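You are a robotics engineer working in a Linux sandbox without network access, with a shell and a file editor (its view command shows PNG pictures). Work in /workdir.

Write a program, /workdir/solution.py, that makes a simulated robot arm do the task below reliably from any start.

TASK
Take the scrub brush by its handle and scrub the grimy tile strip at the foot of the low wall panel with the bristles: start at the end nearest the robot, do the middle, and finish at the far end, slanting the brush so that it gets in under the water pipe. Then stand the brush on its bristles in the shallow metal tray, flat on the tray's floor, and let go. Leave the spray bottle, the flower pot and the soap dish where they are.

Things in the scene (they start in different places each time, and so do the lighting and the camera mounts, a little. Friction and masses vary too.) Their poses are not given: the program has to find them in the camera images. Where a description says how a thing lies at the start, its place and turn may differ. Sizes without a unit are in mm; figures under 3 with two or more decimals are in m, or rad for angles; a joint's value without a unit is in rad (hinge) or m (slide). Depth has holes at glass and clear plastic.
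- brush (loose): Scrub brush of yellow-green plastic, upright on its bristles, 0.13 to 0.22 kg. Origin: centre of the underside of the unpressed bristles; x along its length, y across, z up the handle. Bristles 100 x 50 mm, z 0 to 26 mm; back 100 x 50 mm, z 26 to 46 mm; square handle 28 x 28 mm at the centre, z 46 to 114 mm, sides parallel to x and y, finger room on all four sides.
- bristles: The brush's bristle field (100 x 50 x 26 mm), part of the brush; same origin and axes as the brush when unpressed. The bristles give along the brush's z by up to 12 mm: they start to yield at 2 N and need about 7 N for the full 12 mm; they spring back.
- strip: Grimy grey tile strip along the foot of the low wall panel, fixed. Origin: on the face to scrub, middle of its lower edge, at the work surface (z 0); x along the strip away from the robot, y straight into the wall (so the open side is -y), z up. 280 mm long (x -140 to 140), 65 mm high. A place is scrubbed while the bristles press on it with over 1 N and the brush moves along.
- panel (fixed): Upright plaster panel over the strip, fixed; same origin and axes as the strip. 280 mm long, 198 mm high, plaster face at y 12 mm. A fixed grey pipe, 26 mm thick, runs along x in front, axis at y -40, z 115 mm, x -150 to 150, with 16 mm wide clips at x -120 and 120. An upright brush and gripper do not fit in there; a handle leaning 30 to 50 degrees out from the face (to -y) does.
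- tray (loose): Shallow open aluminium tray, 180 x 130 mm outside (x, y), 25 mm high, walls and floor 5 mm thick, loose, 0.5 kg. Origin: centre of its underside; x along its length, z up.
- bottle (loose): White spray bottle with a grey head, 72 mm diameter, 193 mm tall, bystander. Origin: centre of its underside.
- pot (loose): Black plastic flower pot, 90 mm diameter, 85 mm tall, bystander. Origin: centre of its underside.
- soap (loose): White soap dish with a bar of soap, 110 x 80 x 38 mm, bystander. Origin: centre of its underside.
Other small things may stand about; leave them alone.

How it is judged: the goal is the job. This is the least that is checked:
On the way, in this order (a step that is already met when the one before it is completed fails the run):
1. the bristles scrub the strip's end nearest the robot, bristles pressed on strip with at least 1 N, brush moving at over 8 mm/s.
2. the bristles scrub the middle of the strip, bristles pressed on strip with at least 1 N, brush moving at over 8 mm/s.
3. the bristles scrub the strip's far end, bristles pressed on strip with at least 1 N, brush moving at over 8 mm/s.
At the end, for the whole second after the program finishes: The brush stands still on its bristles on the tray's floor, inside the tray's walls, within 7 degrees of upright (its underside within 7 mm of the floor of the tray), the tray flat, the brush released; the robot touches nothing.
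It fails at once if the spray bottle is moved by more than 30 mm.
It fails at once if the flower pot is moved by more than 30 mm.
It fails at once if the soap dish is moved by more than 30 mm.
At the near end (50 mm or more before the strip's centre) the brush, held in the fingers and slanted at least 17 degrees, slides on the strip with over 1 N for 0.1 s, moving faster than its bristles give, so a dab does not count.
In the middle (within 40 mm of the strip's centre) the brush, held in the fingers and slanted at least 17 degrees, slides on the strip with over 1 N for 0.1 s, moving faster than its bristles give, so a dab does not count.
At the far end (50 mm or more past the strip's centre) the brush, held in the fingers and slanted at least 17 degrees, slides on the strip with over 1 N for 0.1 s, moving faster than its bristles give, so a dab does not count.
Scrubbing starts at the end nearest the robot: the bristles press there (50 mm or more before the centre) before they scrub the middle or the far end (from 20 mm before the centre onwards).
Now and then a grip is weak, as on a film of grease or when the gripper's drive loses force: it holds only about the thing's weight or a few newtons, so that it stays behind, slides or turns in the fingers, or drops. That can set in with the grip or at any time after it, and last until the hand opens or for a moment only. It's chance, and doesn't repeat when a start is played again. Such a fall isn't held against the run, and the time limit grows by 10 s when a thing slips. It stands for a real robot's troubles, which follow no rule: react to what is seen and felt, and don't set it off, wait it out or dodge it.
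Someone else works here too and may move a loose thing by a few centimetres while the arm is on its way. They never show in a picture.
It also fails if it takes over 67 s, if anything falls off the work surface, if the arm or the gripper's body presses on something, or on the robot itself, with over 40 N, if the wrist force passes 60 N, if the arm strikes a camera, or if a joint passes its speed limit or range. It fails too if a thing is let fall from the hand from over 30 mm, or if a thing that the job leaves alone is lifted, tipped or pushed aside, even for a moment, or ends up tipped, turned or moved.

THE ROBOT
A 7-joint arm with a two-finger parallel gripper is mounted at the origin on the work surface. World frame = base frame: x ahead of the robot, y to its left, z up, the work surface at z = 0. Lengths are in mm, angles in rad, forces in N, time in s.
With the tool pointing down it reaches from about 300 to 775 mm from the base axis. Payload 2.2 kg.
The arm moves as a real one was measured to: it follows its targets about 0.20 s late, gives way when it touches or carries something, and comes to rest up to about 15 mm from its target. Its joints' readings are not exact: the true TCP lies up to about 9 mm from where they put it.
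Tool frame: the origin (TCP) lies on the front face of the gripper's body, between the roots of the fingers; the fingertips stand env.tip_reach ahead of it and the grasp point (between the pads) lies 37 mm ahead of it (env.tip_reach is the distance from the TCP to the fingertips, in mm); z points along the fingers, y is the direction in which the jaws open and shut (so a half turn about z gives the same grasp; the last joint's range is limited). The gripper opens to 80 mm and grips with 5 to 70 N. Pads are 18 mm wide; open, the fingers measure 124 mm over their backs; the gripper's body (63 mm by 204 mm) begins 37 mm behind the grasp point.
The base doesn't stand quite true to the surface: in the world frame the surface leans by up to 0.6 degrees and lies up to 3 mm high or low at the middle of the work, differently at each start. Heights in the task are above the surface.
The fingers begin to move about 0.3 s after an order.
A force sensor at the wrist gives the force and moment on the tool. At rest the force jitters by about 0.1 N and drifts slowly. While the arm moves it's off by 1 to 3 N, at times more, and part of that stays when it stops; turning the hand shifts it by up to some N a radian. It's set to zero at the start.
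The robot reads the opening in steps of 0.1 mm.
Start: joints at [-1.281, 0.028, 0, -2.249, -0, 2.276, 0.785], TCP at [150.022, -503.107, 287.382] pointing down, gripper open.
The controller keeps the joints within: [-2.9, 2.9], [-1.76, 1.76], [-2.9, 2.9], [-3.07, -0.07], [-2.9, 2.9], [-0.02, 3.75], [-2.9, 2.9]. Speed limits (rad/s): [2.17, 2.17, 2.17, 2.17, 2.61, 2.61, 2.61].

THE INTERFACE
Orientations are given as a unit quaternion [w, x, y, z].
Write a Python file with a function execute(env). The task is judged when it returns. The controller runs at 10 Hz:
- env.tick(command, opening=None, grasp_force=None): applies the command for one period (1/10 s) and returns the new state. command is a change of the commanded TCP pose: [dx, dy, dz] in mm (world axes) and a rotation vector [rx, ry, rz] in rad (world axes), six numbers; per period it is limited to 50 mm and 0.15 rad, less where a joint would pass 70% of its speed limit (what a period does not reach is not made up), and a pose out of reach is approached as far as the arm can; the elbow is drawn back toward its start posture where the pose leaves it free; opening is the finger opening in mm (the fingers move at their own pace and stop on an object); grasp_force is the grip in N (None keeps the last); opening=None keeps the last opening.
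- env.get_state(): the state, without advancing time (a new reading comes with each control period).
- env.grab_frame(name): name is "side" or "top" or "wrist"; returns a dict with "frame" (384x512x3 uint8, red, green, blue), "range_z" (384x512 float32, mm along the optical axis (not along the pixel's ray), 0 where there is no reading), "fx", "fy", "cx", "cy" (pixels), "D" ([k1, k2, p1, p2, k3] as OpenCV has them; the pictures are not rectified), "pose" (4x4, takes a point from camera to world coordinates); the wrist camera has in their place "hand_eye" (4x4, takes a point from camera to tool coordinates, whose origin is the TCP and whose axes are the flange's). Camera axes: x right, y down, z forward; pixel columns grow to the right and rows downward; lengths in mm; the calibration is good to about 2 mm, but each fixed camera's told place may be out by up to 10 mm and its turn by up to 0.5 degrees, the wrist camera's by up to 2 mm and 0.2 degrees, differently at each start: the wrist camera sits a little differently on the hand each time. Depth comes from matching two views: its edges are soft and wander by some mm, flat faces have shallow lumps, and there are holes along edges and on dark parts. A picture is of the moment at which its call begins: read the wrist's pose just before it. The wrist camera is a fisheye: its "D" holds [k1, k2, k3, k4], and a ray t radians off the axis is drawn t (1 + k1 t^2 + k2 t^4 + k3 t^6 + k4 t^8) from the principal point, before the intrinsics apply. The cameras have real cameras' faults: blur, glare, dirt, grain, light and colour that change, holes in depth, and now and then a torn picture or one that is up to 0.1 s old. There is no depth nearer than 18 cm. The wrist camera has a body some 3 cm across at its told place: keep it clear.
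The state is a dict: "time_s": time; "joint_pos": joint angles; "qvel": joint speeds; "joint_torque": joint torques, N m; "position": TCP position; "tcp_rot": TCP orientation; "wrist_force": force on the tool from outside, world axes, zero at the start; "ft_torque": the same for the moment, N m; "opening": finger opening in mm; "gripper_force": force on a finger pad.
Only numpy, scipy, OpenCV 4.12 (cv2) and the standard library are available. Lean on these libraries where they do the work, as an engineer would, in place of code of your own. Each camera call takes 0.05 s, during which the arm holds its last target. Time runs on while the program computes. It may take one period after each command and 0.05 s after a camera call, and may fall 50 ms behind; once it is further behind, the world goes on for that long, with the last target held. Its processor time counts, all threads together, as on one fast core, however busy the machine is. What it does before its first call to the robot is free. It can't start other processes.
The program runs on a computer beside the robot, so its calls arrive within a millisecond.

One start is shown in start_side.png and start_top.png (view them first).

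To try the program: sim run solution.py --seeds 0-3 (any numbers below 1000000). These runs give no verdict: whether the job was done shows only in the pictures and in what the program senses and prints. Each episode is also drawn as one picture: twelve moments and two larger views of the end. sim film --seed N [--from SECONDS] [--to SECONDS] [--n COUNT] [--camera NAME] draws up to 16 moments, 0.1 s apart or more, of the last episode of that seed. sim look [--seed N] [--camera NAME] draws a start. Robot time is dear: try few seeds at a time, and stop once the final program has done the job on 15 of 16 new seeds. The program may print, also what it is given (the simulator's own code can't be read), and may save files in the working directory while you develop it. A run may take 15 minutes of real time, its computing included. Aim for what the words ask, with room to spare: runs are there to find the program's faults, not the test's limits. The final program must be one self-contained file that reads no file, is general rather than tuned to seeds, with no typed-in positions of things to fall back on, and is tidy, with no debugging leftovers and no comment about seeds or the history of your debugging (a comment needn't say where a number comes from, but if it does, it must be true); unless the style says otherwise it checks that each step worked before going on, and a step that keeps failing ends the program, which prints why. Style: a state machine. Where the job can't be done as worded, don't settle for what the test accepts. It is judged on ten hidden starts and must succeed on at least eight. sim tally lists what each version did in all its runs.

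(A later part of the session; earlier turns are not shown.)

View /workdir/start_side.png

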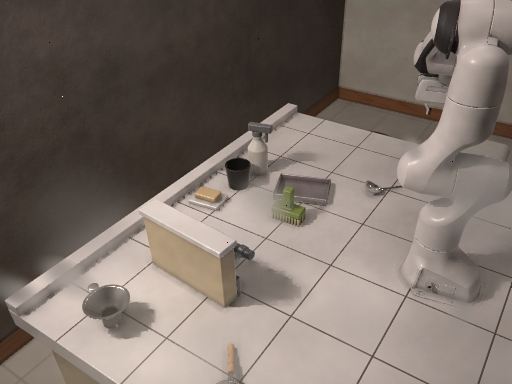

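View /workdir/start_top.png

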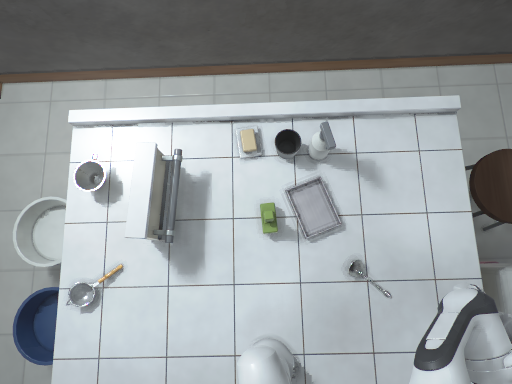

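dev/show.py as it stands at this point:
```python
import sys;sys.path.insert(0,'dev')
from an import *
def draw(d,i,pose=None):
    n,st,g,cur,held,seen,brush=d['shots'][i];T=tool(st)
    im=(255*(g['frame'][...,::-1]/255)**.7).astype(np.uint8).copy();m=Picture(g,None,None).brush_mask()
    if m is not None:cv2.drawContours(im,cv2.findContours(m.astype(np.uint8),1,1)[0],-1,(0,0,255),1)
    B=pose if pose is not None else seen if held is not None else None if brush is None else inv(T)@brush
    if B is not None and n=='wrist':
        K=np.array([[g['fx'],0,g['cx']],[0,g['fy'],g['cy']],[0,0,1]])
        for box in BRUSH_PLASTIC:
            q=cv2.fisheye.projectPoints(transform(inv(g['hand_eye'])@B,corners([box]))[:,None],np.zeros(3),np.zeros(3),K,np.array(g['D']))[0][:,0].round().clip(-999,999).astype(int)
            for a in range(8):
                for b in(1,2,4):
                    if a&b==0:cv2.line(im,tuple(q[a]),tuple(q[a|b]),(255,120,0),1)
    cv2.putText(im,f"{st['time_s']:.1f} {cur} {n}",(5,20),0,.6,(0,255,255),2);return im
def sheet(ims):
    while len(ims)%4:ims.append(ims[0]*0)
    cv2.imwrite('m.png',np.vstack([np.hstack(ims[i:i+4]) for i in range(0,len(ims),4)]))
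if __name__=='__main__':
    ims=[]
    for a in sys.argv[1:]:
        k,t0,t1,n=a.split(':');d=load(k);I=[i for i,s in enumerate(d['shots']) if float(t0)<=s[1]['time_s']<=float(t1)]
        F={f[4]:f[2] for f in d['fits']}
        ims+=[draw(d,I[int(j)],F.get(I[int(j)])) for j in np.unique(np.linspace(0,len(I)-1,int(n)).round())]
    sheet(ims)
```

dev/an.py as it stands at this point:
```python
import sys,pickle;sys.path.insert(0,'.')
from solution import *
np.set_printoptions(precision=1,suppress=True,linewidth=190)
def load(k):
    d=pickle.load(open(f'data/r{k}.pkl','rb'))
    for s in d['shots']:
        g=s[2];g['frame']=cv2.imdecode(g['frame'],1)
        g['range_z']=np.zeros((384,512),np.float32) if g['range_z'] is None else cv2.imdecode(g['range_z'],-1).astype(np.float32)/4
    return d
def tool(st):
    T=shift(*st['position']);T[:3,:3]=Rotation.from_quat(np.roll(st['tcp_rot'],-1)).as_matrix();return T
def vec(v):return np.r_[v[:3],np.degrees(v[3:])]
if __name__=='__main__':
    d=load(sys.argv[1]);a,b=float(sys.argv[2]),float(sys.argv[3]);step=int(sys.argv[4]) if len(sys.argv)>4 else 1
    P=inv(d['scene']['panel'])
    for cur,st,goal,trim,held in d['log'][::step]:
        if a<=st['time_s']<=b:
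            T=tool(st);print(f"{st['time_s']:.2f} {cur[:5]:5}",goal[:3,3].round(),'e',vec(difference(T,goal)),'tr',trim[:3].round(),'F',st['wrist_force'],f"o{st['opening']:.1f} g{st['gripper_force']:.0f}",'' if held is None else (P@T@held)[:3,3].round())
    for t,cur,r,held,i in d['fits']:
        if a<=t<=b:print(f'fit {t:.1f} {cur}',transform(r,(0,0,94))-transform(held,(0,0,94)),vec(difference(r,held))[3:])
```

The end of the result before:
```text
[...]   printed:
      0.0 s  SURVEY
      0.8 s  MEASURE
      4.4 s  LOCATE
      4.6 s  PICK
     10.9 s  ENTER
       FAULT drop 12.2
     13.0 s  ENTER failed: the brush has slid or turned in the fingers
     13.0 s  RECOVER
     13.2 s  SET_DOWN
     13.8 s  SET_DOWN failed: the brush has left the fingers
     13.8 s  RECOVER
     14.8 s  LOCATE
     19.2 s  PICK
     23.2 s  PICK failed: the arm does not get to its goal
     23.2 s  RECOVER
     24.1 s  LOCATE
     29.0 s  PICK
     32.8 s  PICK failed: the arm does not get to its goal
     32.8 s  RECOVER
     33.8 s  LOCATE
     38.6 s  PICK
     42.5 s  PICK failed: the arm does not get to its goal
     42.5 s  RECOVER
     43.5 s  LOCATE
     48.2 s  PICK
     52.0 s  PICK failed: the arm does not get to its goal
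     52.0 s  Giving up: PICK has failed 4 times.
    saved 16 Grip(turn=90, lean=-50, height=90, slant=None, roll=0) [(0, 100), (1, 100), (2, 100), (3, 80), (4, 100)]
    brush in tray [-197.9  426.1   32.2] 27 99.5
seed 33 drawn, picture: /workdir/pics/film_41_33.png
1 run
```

```bash
cd /workdir; export OMP_NUM_THREADS=1 OPENBLAS_NUM_THREADS=1; python3 dev/show.py 13:17:44:12 16:12:25:8; python3 dev/an.py 16 14.5 24.2 4 | cut -c1-160;  python3 dev/an.py 13 21 35 5 | cut -c1-160; python3 dev/an.py 15 9 11 1 | cut -c1-160
```

View /workdir/m.png

View /workdir/pics/film_38_30.png

View /workdir/pics/film_41_33.png

```text
14.60 recov [478. 157. 179.] e [  6.6   5.5 -14.9  -0.3  -0.6  -0.5] tr [-4. -3.  5.] F [ 0.2 -0.5 -1. ] o0.5 g0 
15.00 locat [478. 153. 192.] e [ 0.5 -2.  -1.6  1.1 -0.9 -0.1] tr [-8. -2.  4.] F [-0.3 -1.  -0.2] o0.5 g0 
15.40 locat [481. 183. 241.] e [ -7.   -7.3 -19.5   5.3  -0.2   1.2] tr [-8. -2.  3.] F [ 0.1  0.8 -0. ] o36.1 g0 
15.80 locat [483. 197. 263.] e [-8.   0.5 -0.4  2.7 -0.6  0.3] tr [-2. -7.  1.] F [0.2 0.6 0.1] o76.1 g0 
16.20 locat [483. 197. 263.] e [-2.9 -9.   0.7  0.8 -0.3 -0.4] tr [ 4. -2.  1.] F [-0.1 -0.7  0.4] o80.0 g0 
16.94 locat [482. 198. 263.] e [ 0.6 -1.8  0.1 -0.   0.1  1.5] tr [5. 1. 1.] F [-0.5 -0.3  0. ] o80.0 g0 
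17.34 locat [478. 200. 264.] e [ 2.4 -1.2 -0.6 -0.2  0.4  5. ] tr [5. 1. 1.] F [-0.4 -0.9  0.5] o80.0 g0 
17.74 locat [473. 203. 264.] e [ 5.6 -1.1 -1.4 -0.4  0.6  7.3] tr [4. 1. 1.] F [ 0.1 -0.5 -0.3] o80.0 g0 
18.14 locat [467. 206. 264.] e [ 9.1 -0.4 -1.9 -0.5  0.7  7.7] tr [3. 1. 1.] F [-0.7  0.1  0.3] o80.0 g0 
18.54 locat [463. 208. 264.] e [10.   0.4 -3.5 -0.5  1.   5.9] tr [1. 1. 2.] F [ 0.1 -0.   0.3] o80.0 g0 
18.94 locat [462. 209. 264.] e [ 5.   0.1 -2.  -0.3  1.1  2.3] tr [-6. -0.  5.] F [-0.1  0.  -0.3] o80.0 g0 
19.69 pick  [462. 209. 264.] e [-2.7 -1.1  1.6 -0.1  0.3 -0.2] tr [-8.  0.  5.] F [-0.2  0.2 -0.2] o80.0 g0 
20.09 pick  [464. 201. 252.] e [-2.3  5.   6.8 -1.   0.8 -3.6] tr [-7.  1.  5.] F [ 0.3 -0.3 -0.6] o80.0 g0 
20.49 pick  [467. 178. 218.] e [-6.   9.4 15.7 -1.4  2.4 -6. ] tr [-6.  1.  5.] F [-0.3 -0.4 -0.6] o80.0 g0 
20.89 pick  [471. 146. 171.] e [-10.3  18.6  32.1  -4.6   6.3 -13. ] tr [-5.  0.  4.] F [ 0.7 -0.8  0.1] o80.0 g0 
21.29 pick  [476. 115. 125.] e [-17.4  24.1  46.2  -9.8   9.  -19.9] tr [-3. -1.  0.] F [-0.  -0.5 -0.6] o80.0 g0 
21.69 pick  [479.  91.  91.] e [-14.8  20.5  41.7  -9.5   7.6 -16.7] tr [ 2. -5. -9.] F [-0.4 -1.4 -0.8] o80.0 g0 
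22.09 pick  [480.  83.  78.] e [ -6.2  13.3  23.8  -5.2   3.6 -10.3] tr [  9. -14. -27.] F [ 0.3 -0.3 -0.8] o80.0 g0 
22.49 pick  [480.  83.  78.] e [ 1.5  0.9  1.7 -1.7  0.8 -7. ] tr [ 11. -22. -35.] F [ 0.5 -0.5 -0.9] o80.0 g0 
22.89 pick  [480.  83.  78.] e [ 3.6  1.3  1.2 -0.9  0.5 -7.1] tr [  9. -22. -35.] F [-0.2 -0.3 -0.1] o80.0 g0 
23.29 recov [484.  85.  81.] e [ 0.1 -0.3  0.1  0.1 -0.  -0.1] tr [ 6. -8. -8.] F [-0.7 -1.2 -1.1] o80.0 g0 
23.69 recov [483.  67.  96.] e [10.2 26.5 12.2 -2.   2.4 -4.8] tr [  4. -10. -11.] F [ 0.4  0.8 -0.2] o80.0 g0 
24.09 recov [481.  39. 120.] e [ 6.6 13.1  8.7 -1.9  1.6 -4.8] tr [ -1. -17. -24.] F [ 0.8 -1.6  0.2] o80.0 g0 
21.02 locat [470.  90. 259.] e [-7.7  1.4 -1.6  2.  -0.3 -0.1] tr [-2. -3.  1.] F [ 0.3  0.5 -0.5] o80.0 g0 
21.82 pick  [472.  79. 234.] e [-5.   3.7 16.3 -4.3  0.5 -1.3] tr [ 2. -3.  2.] F [-0.4  0.4 -0.4] o80.0 g0 
22.32 pick  [480.  33. 129.] e [-11.3   4.8  28.8  -8.2   1.   -1.5] tr [ 3. -2.  2.] F [-0.1 -0.1 -0.8] o80.0 g0 
22.82 pick  [483.  13.  85.] e [-2.2 -3.1  4.5 -3.8  0.6 -0.4] tr [10.  5.  2.] F [-0.4 -1.  -0.7] o80.0 g0 
23.32 pick  [483.  13.  85.] e [ 4.   5.1  2.  -0.3 -0.2  0.3] tr [ 7.  2. -2.] F [-0.2 -0.3 -0.1] o80.0 g0 
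23.87 pick  [479.  36.  65.] e [ 3.5 -7.8 11.2  1.6  0.1  0.3] tr [ 5. -0. -2.] F [ 0.2  0.3 -0.3] o80.0 g0 
24.37 pick  [475.  59.  44.] e [ 0.8 -2.7  1.5  1.1  0.3  0.3] tr [ 4. -3. -2.] F [-0.2  0.  -0.3] o80.0 g0 
24.92 pick  [475.  59.  44.] e [ 3.6 -0.6  0.8 -0.  -0.6  0.3] tr [ 1.  0. -3.] F [ 0.7 -0.  -0.2] o73.8 g0 
25.42 pick  [475.  59.  44.] e [ 0.3  0.1 -0.4  0.1 -0.3  0. ] tr [-2. -0. -3.] F [ 0.4  0.4 -0.1] o27.6 g65 
26.02 pick  [475.  59.  60.] e [  0.5   0.7 -14.9   0.4  -0.3  -0.4] tr [-2. -0. -3.] F [-0.8 -0.3 -1.6] o27.7 g49 [ -1. -76.  30.]
26.93 set_d [480.  60.  57.] e [-4.1 -0.3 -0.3 -0.1  0.7 -0.5] tr [-2. -1. -5.] F [-0.  -0.2 -0.3] o27.7 g49 [  4. -78.   9.]
27.43 set_d [480.  60.  61.] e [-3.8 -0.5 -3.9  0.2 -1.   1.6] tr [ 0. -0. -4.] F [-0.4  0.5 -0.4] o27.7 g49 [  6. -79.   9.]
27.93 set_d [480.  60.  70.] e [ -1.1  -0.1 -10.1   0.7  -1.9   3.4] tr [ 2. -0. -2.] F [-0.9 -0.  -0.6] o27.7 g49 [ 17. -79.  10.]
28.43 set_d [480.  59.  84.] e [  6.   -0.2 -10.4   1.4  -3.1   4.2] tr [1. 0. 0.] F [-0.1  0.   0.4] o27.7 g49 [ 41. -85.  19.]
28.93 set_d [481.  59. 101.] e [ 5.3  1.4 -8.7  1.4 -3.8  5. ] tr [-1.  0.  1.] F [-0.2  0.6 -0.7] o27.7 g49 [ 55. -96.  26.]
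29.43 set_d [481.  58. 121.] e [ 4.5  2.4 -7.8  2.  -4.6  4.3] tr [-2. -0.  2.] F [-0.6  0.  -1.3] o27.7 g49 [  64. -113.   32.]
29.93 set_d [481.  57. 122.] e [ 2.5  2.4 -1.1  1.6 -4.8  4.5] tr [-3. -1.  3.] F [-0.4 -0.2  0.8] o27.7 g49 [  59. -134.   23.]
30.43 set_d [482.  57. 123.] e [ 0.3  0.5 -1.4  0.5 -5.   4.1] tr [-4. -1.  3.] F [1.  0.5 1.3] o27.6 g65 [  44. -154.   11.]
30.93 set_d [482.  56. 124.] e [-4.1 -0.4  0.3  0.4 -4.1  3.4] tr [-3. -1.  3.] F [-0.2  1.1 -1. ] o27.6 g65 [  23. -164.    8.]
31.43 set_d [482.  56. 125.] e [-6.7 -0.7  1.3  0.3 -2.7  2.3] tr [ 0. -1.  3.] F [-0.3  0.1 -1.6] o27.6 g65 [   7. -168.    8.]
31.93 set_d [482.  56. 125.] e [-2.6  1.1  1.3 -0.  -1.2  1. ] tr [ 5. -1.  1.] F [-0.2  0.5 -2.1] o27.6 g65 [   4. -167.    8.]
32.43 set_d [482.  56. 111.] e [-0.4 -0.1  5.4 -0.   0.2  0.2] tr [ 6. -2.  1.] F [-1.3 -0.3  2.7] o27.6 g65 [   4. -168.   -2.]
32.93 set_d [482.  55. 115.] e [ 2.7 -0.2  1.   0.   0.   0. ] tr [ 5. -2.  1.] F [-0.4  0.1 -0.3] o33.8 g0 
33.43 set_d [484.  50. 123.] e [ 1.3  2.9 -5.9 -0.   0.1  0.1] tr [ 3. -2. -0.] F [-0.2  0.7 -0.1] o79.1 g0 
33.93 set_d [491.  24. 163.] e [  2.3   5.4 -12.4   0.4   0.   -0. ] tr [ 1. -0.  2.] F [-0.4  0.4  0.2] o80.0 g0 
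34.43 pick  [484.  45. 174.] e [  9.9 -11.7  -7.7   4.8   2.5   0.2] tr [-1. -1.  3.] F [-0.2  0.3 -0.6] o80.0 g0 
34.93 pick  [480.  60. 180.] e [0.8 3.4 0.6 1.7 1.1 0.3] tr [-6. -6.  5.] F [-1.1 -0.1  0.1] o80.0 g0 
fit 25.5 pick [-1.6  1.4  4. ] [-0.   0.2 -0.3]
fit 25.7 pick [-1.3  1.5  3.5] [-0.4 -0.3  0.1]
fit 26.2 pick [-3.1  1.8  2.7] [ -0.1 -12.5  -0.3]
fit 26.3 pick [-4.2  1.6  3.5] [ -0.1 -12.6  -0.3]
fit 26.5 recover [-5.5  1.6  2.2] [ -0.6 -16.3  -0.2]
9.09 pick  [513.  65. 135.] e [ 1.8 -0.5  0.6 -0.4 -0.2  0.1] tr [ 4.  2. -3.] F [-1.1  0.2  0.9] o34.3 g1 
9.19 pick  [513.  65. 135.] e [ 1.8 -0.6  0.2 -0.4 -0.2  0.1] tr [ 3.  2. -3.] F [-0.5  0.2  0.6] o27.6 g65 
9.29 pick  [513.  65. 135.] e [ 1.9 -0.5  0.2 -0.4 -0.3  0.2] tr [ 3.  2. -3.] F [-0.2 -0.   0.4] o27.6 g65 
9.44 pick  [513.  65. 135.] e [ 1.9 -0.5  0.2 -0.5 -0.3  0.2] tr [ 2.  2. -3.] F [-0.3  0.   0.4] o27.6 g65 [  17. -240.   -2.]
9.54 pick  [513.  65. 137.] e [ 1.9 -0.4 -1.9 -0.5 -0.3  0.2] tr [ 2.  2. -3.] F [-0.1 -0.  -0.3] o27.6 g65 [  17. -240.   -2.]
9.64 pick  [513.  65. 143.] e [ 1.9 -0.3 -7.8 -0.5 -0.3  0.2] tr [ 2.  2. -3.] F [-0.5  0.1 -0.3] o27.6 g65 [  17. -240.   -2.]
9.74 pick  [513.  65. 151.] e [  2.1  -0.1 -15.1  -0.5  -0.4   0.1] tr [ 2.  2. -3.] F [-0.7 -0.6 -2.1] o27.6 g65 [  17. -240.   -1.]
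9.84 pick  [513.  65. 159.] e [  3.1   0.6 -20.2  -0.2  -0.7  -0.2] tr [ 1.  2. -3.] F [-0.5  0.2 -1.9] o27.6 g65 [  19. -239.    2.]
9.99 pick  [513.  65. 165.] e [  4.8   1.2 -17.4  -0.   -1.1  -0.5] tr [ 1.  2. -1.] F [ 0.4  0.3 -1.7] o27.6 g65 [  21. -237.   11.]
10.09 enter [513.  65. 167.] e [  5.3   1.4 -14.   -0.   -1.2  -0.6] tr [-0.  2.  0.] F [-0.2  0.2 -1.3] o27.6 g65 [  22. -237.   16.]
10.19 enter [511.  66. 167.] e [  6.7   0.8 -10.3  -0.3  -1.2  -0.6] tr [-1.  2.  2.] F [ 0.3 -0.1 -1.3] o27.6 g65 [  22. -237.   20.]
10.29 enter [508.  68. 168.] e [ 9.6 -0.7 -8.6 -1.  -1.1 -0.4] tr [-1.  1.  2.] F [ 0.3 -0.3 -1.2] o27.6 g65 [  21. -235.   23.]
10.39 enter [502.  71. 170.] e [11.9 -2.1 -8.7 -2.  -0.7 -0.3] tr [-2.  1.  3.] F [ 0.4 -0.2 -2.1] o27.6 g65 [  16. -230.   24.]
10.54 enter [494.  76. 172.] e [10.4  0.2 -8.3 -2.1  0.2 -0.2] tr [-2.  1.  4.] F [ 0.9 -0.5 -1.9] o27.6 g65 [   4. -217.   26.]
10.64 enter [485.  81. 174.] e [12.8 -0.2 -8.5 -3.4  0.7  0.1] tr [-2.  1.  4.] F [ 1.  -1.6 -1.8] o28.0 g12 [  -5. -207.   29.]
10.74 recov [498.  81. 165.] e [-7.8  5.9  2.7  3.3  0.5 -0.9] tr [-2.  1.  4.] F [ 0.7 -0.5 -0.1] o27.8 g10 [ -15. -194.   32.]
10.84 recov [498.  81. 165.] e [-10.1   6.    5.7   3.5   0.4  -0.5] tr [-0. -1.  3.] F [ 0.4 -0.2  1. ] o9.1 g0 [ -17. -194.   35.]
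10.94 recov [498.  81. 165.] e [-9.3  4.3  6.2  2.6  0.1  0.1] tr [ 2. -2.  2.] F [-0.  -0.2  0.3] o1.1 g0 
fit 9.3 pick [1.2 1.6 3.3] [-0.5 -3.   0.1]
fit 9.8 pick [1.4 1.7 3.4] [-0.5 -3.6 -0. ]
fit 10.4 enter [0.9 1.7 3.5] [-0.5 -3.1  0. ]
```

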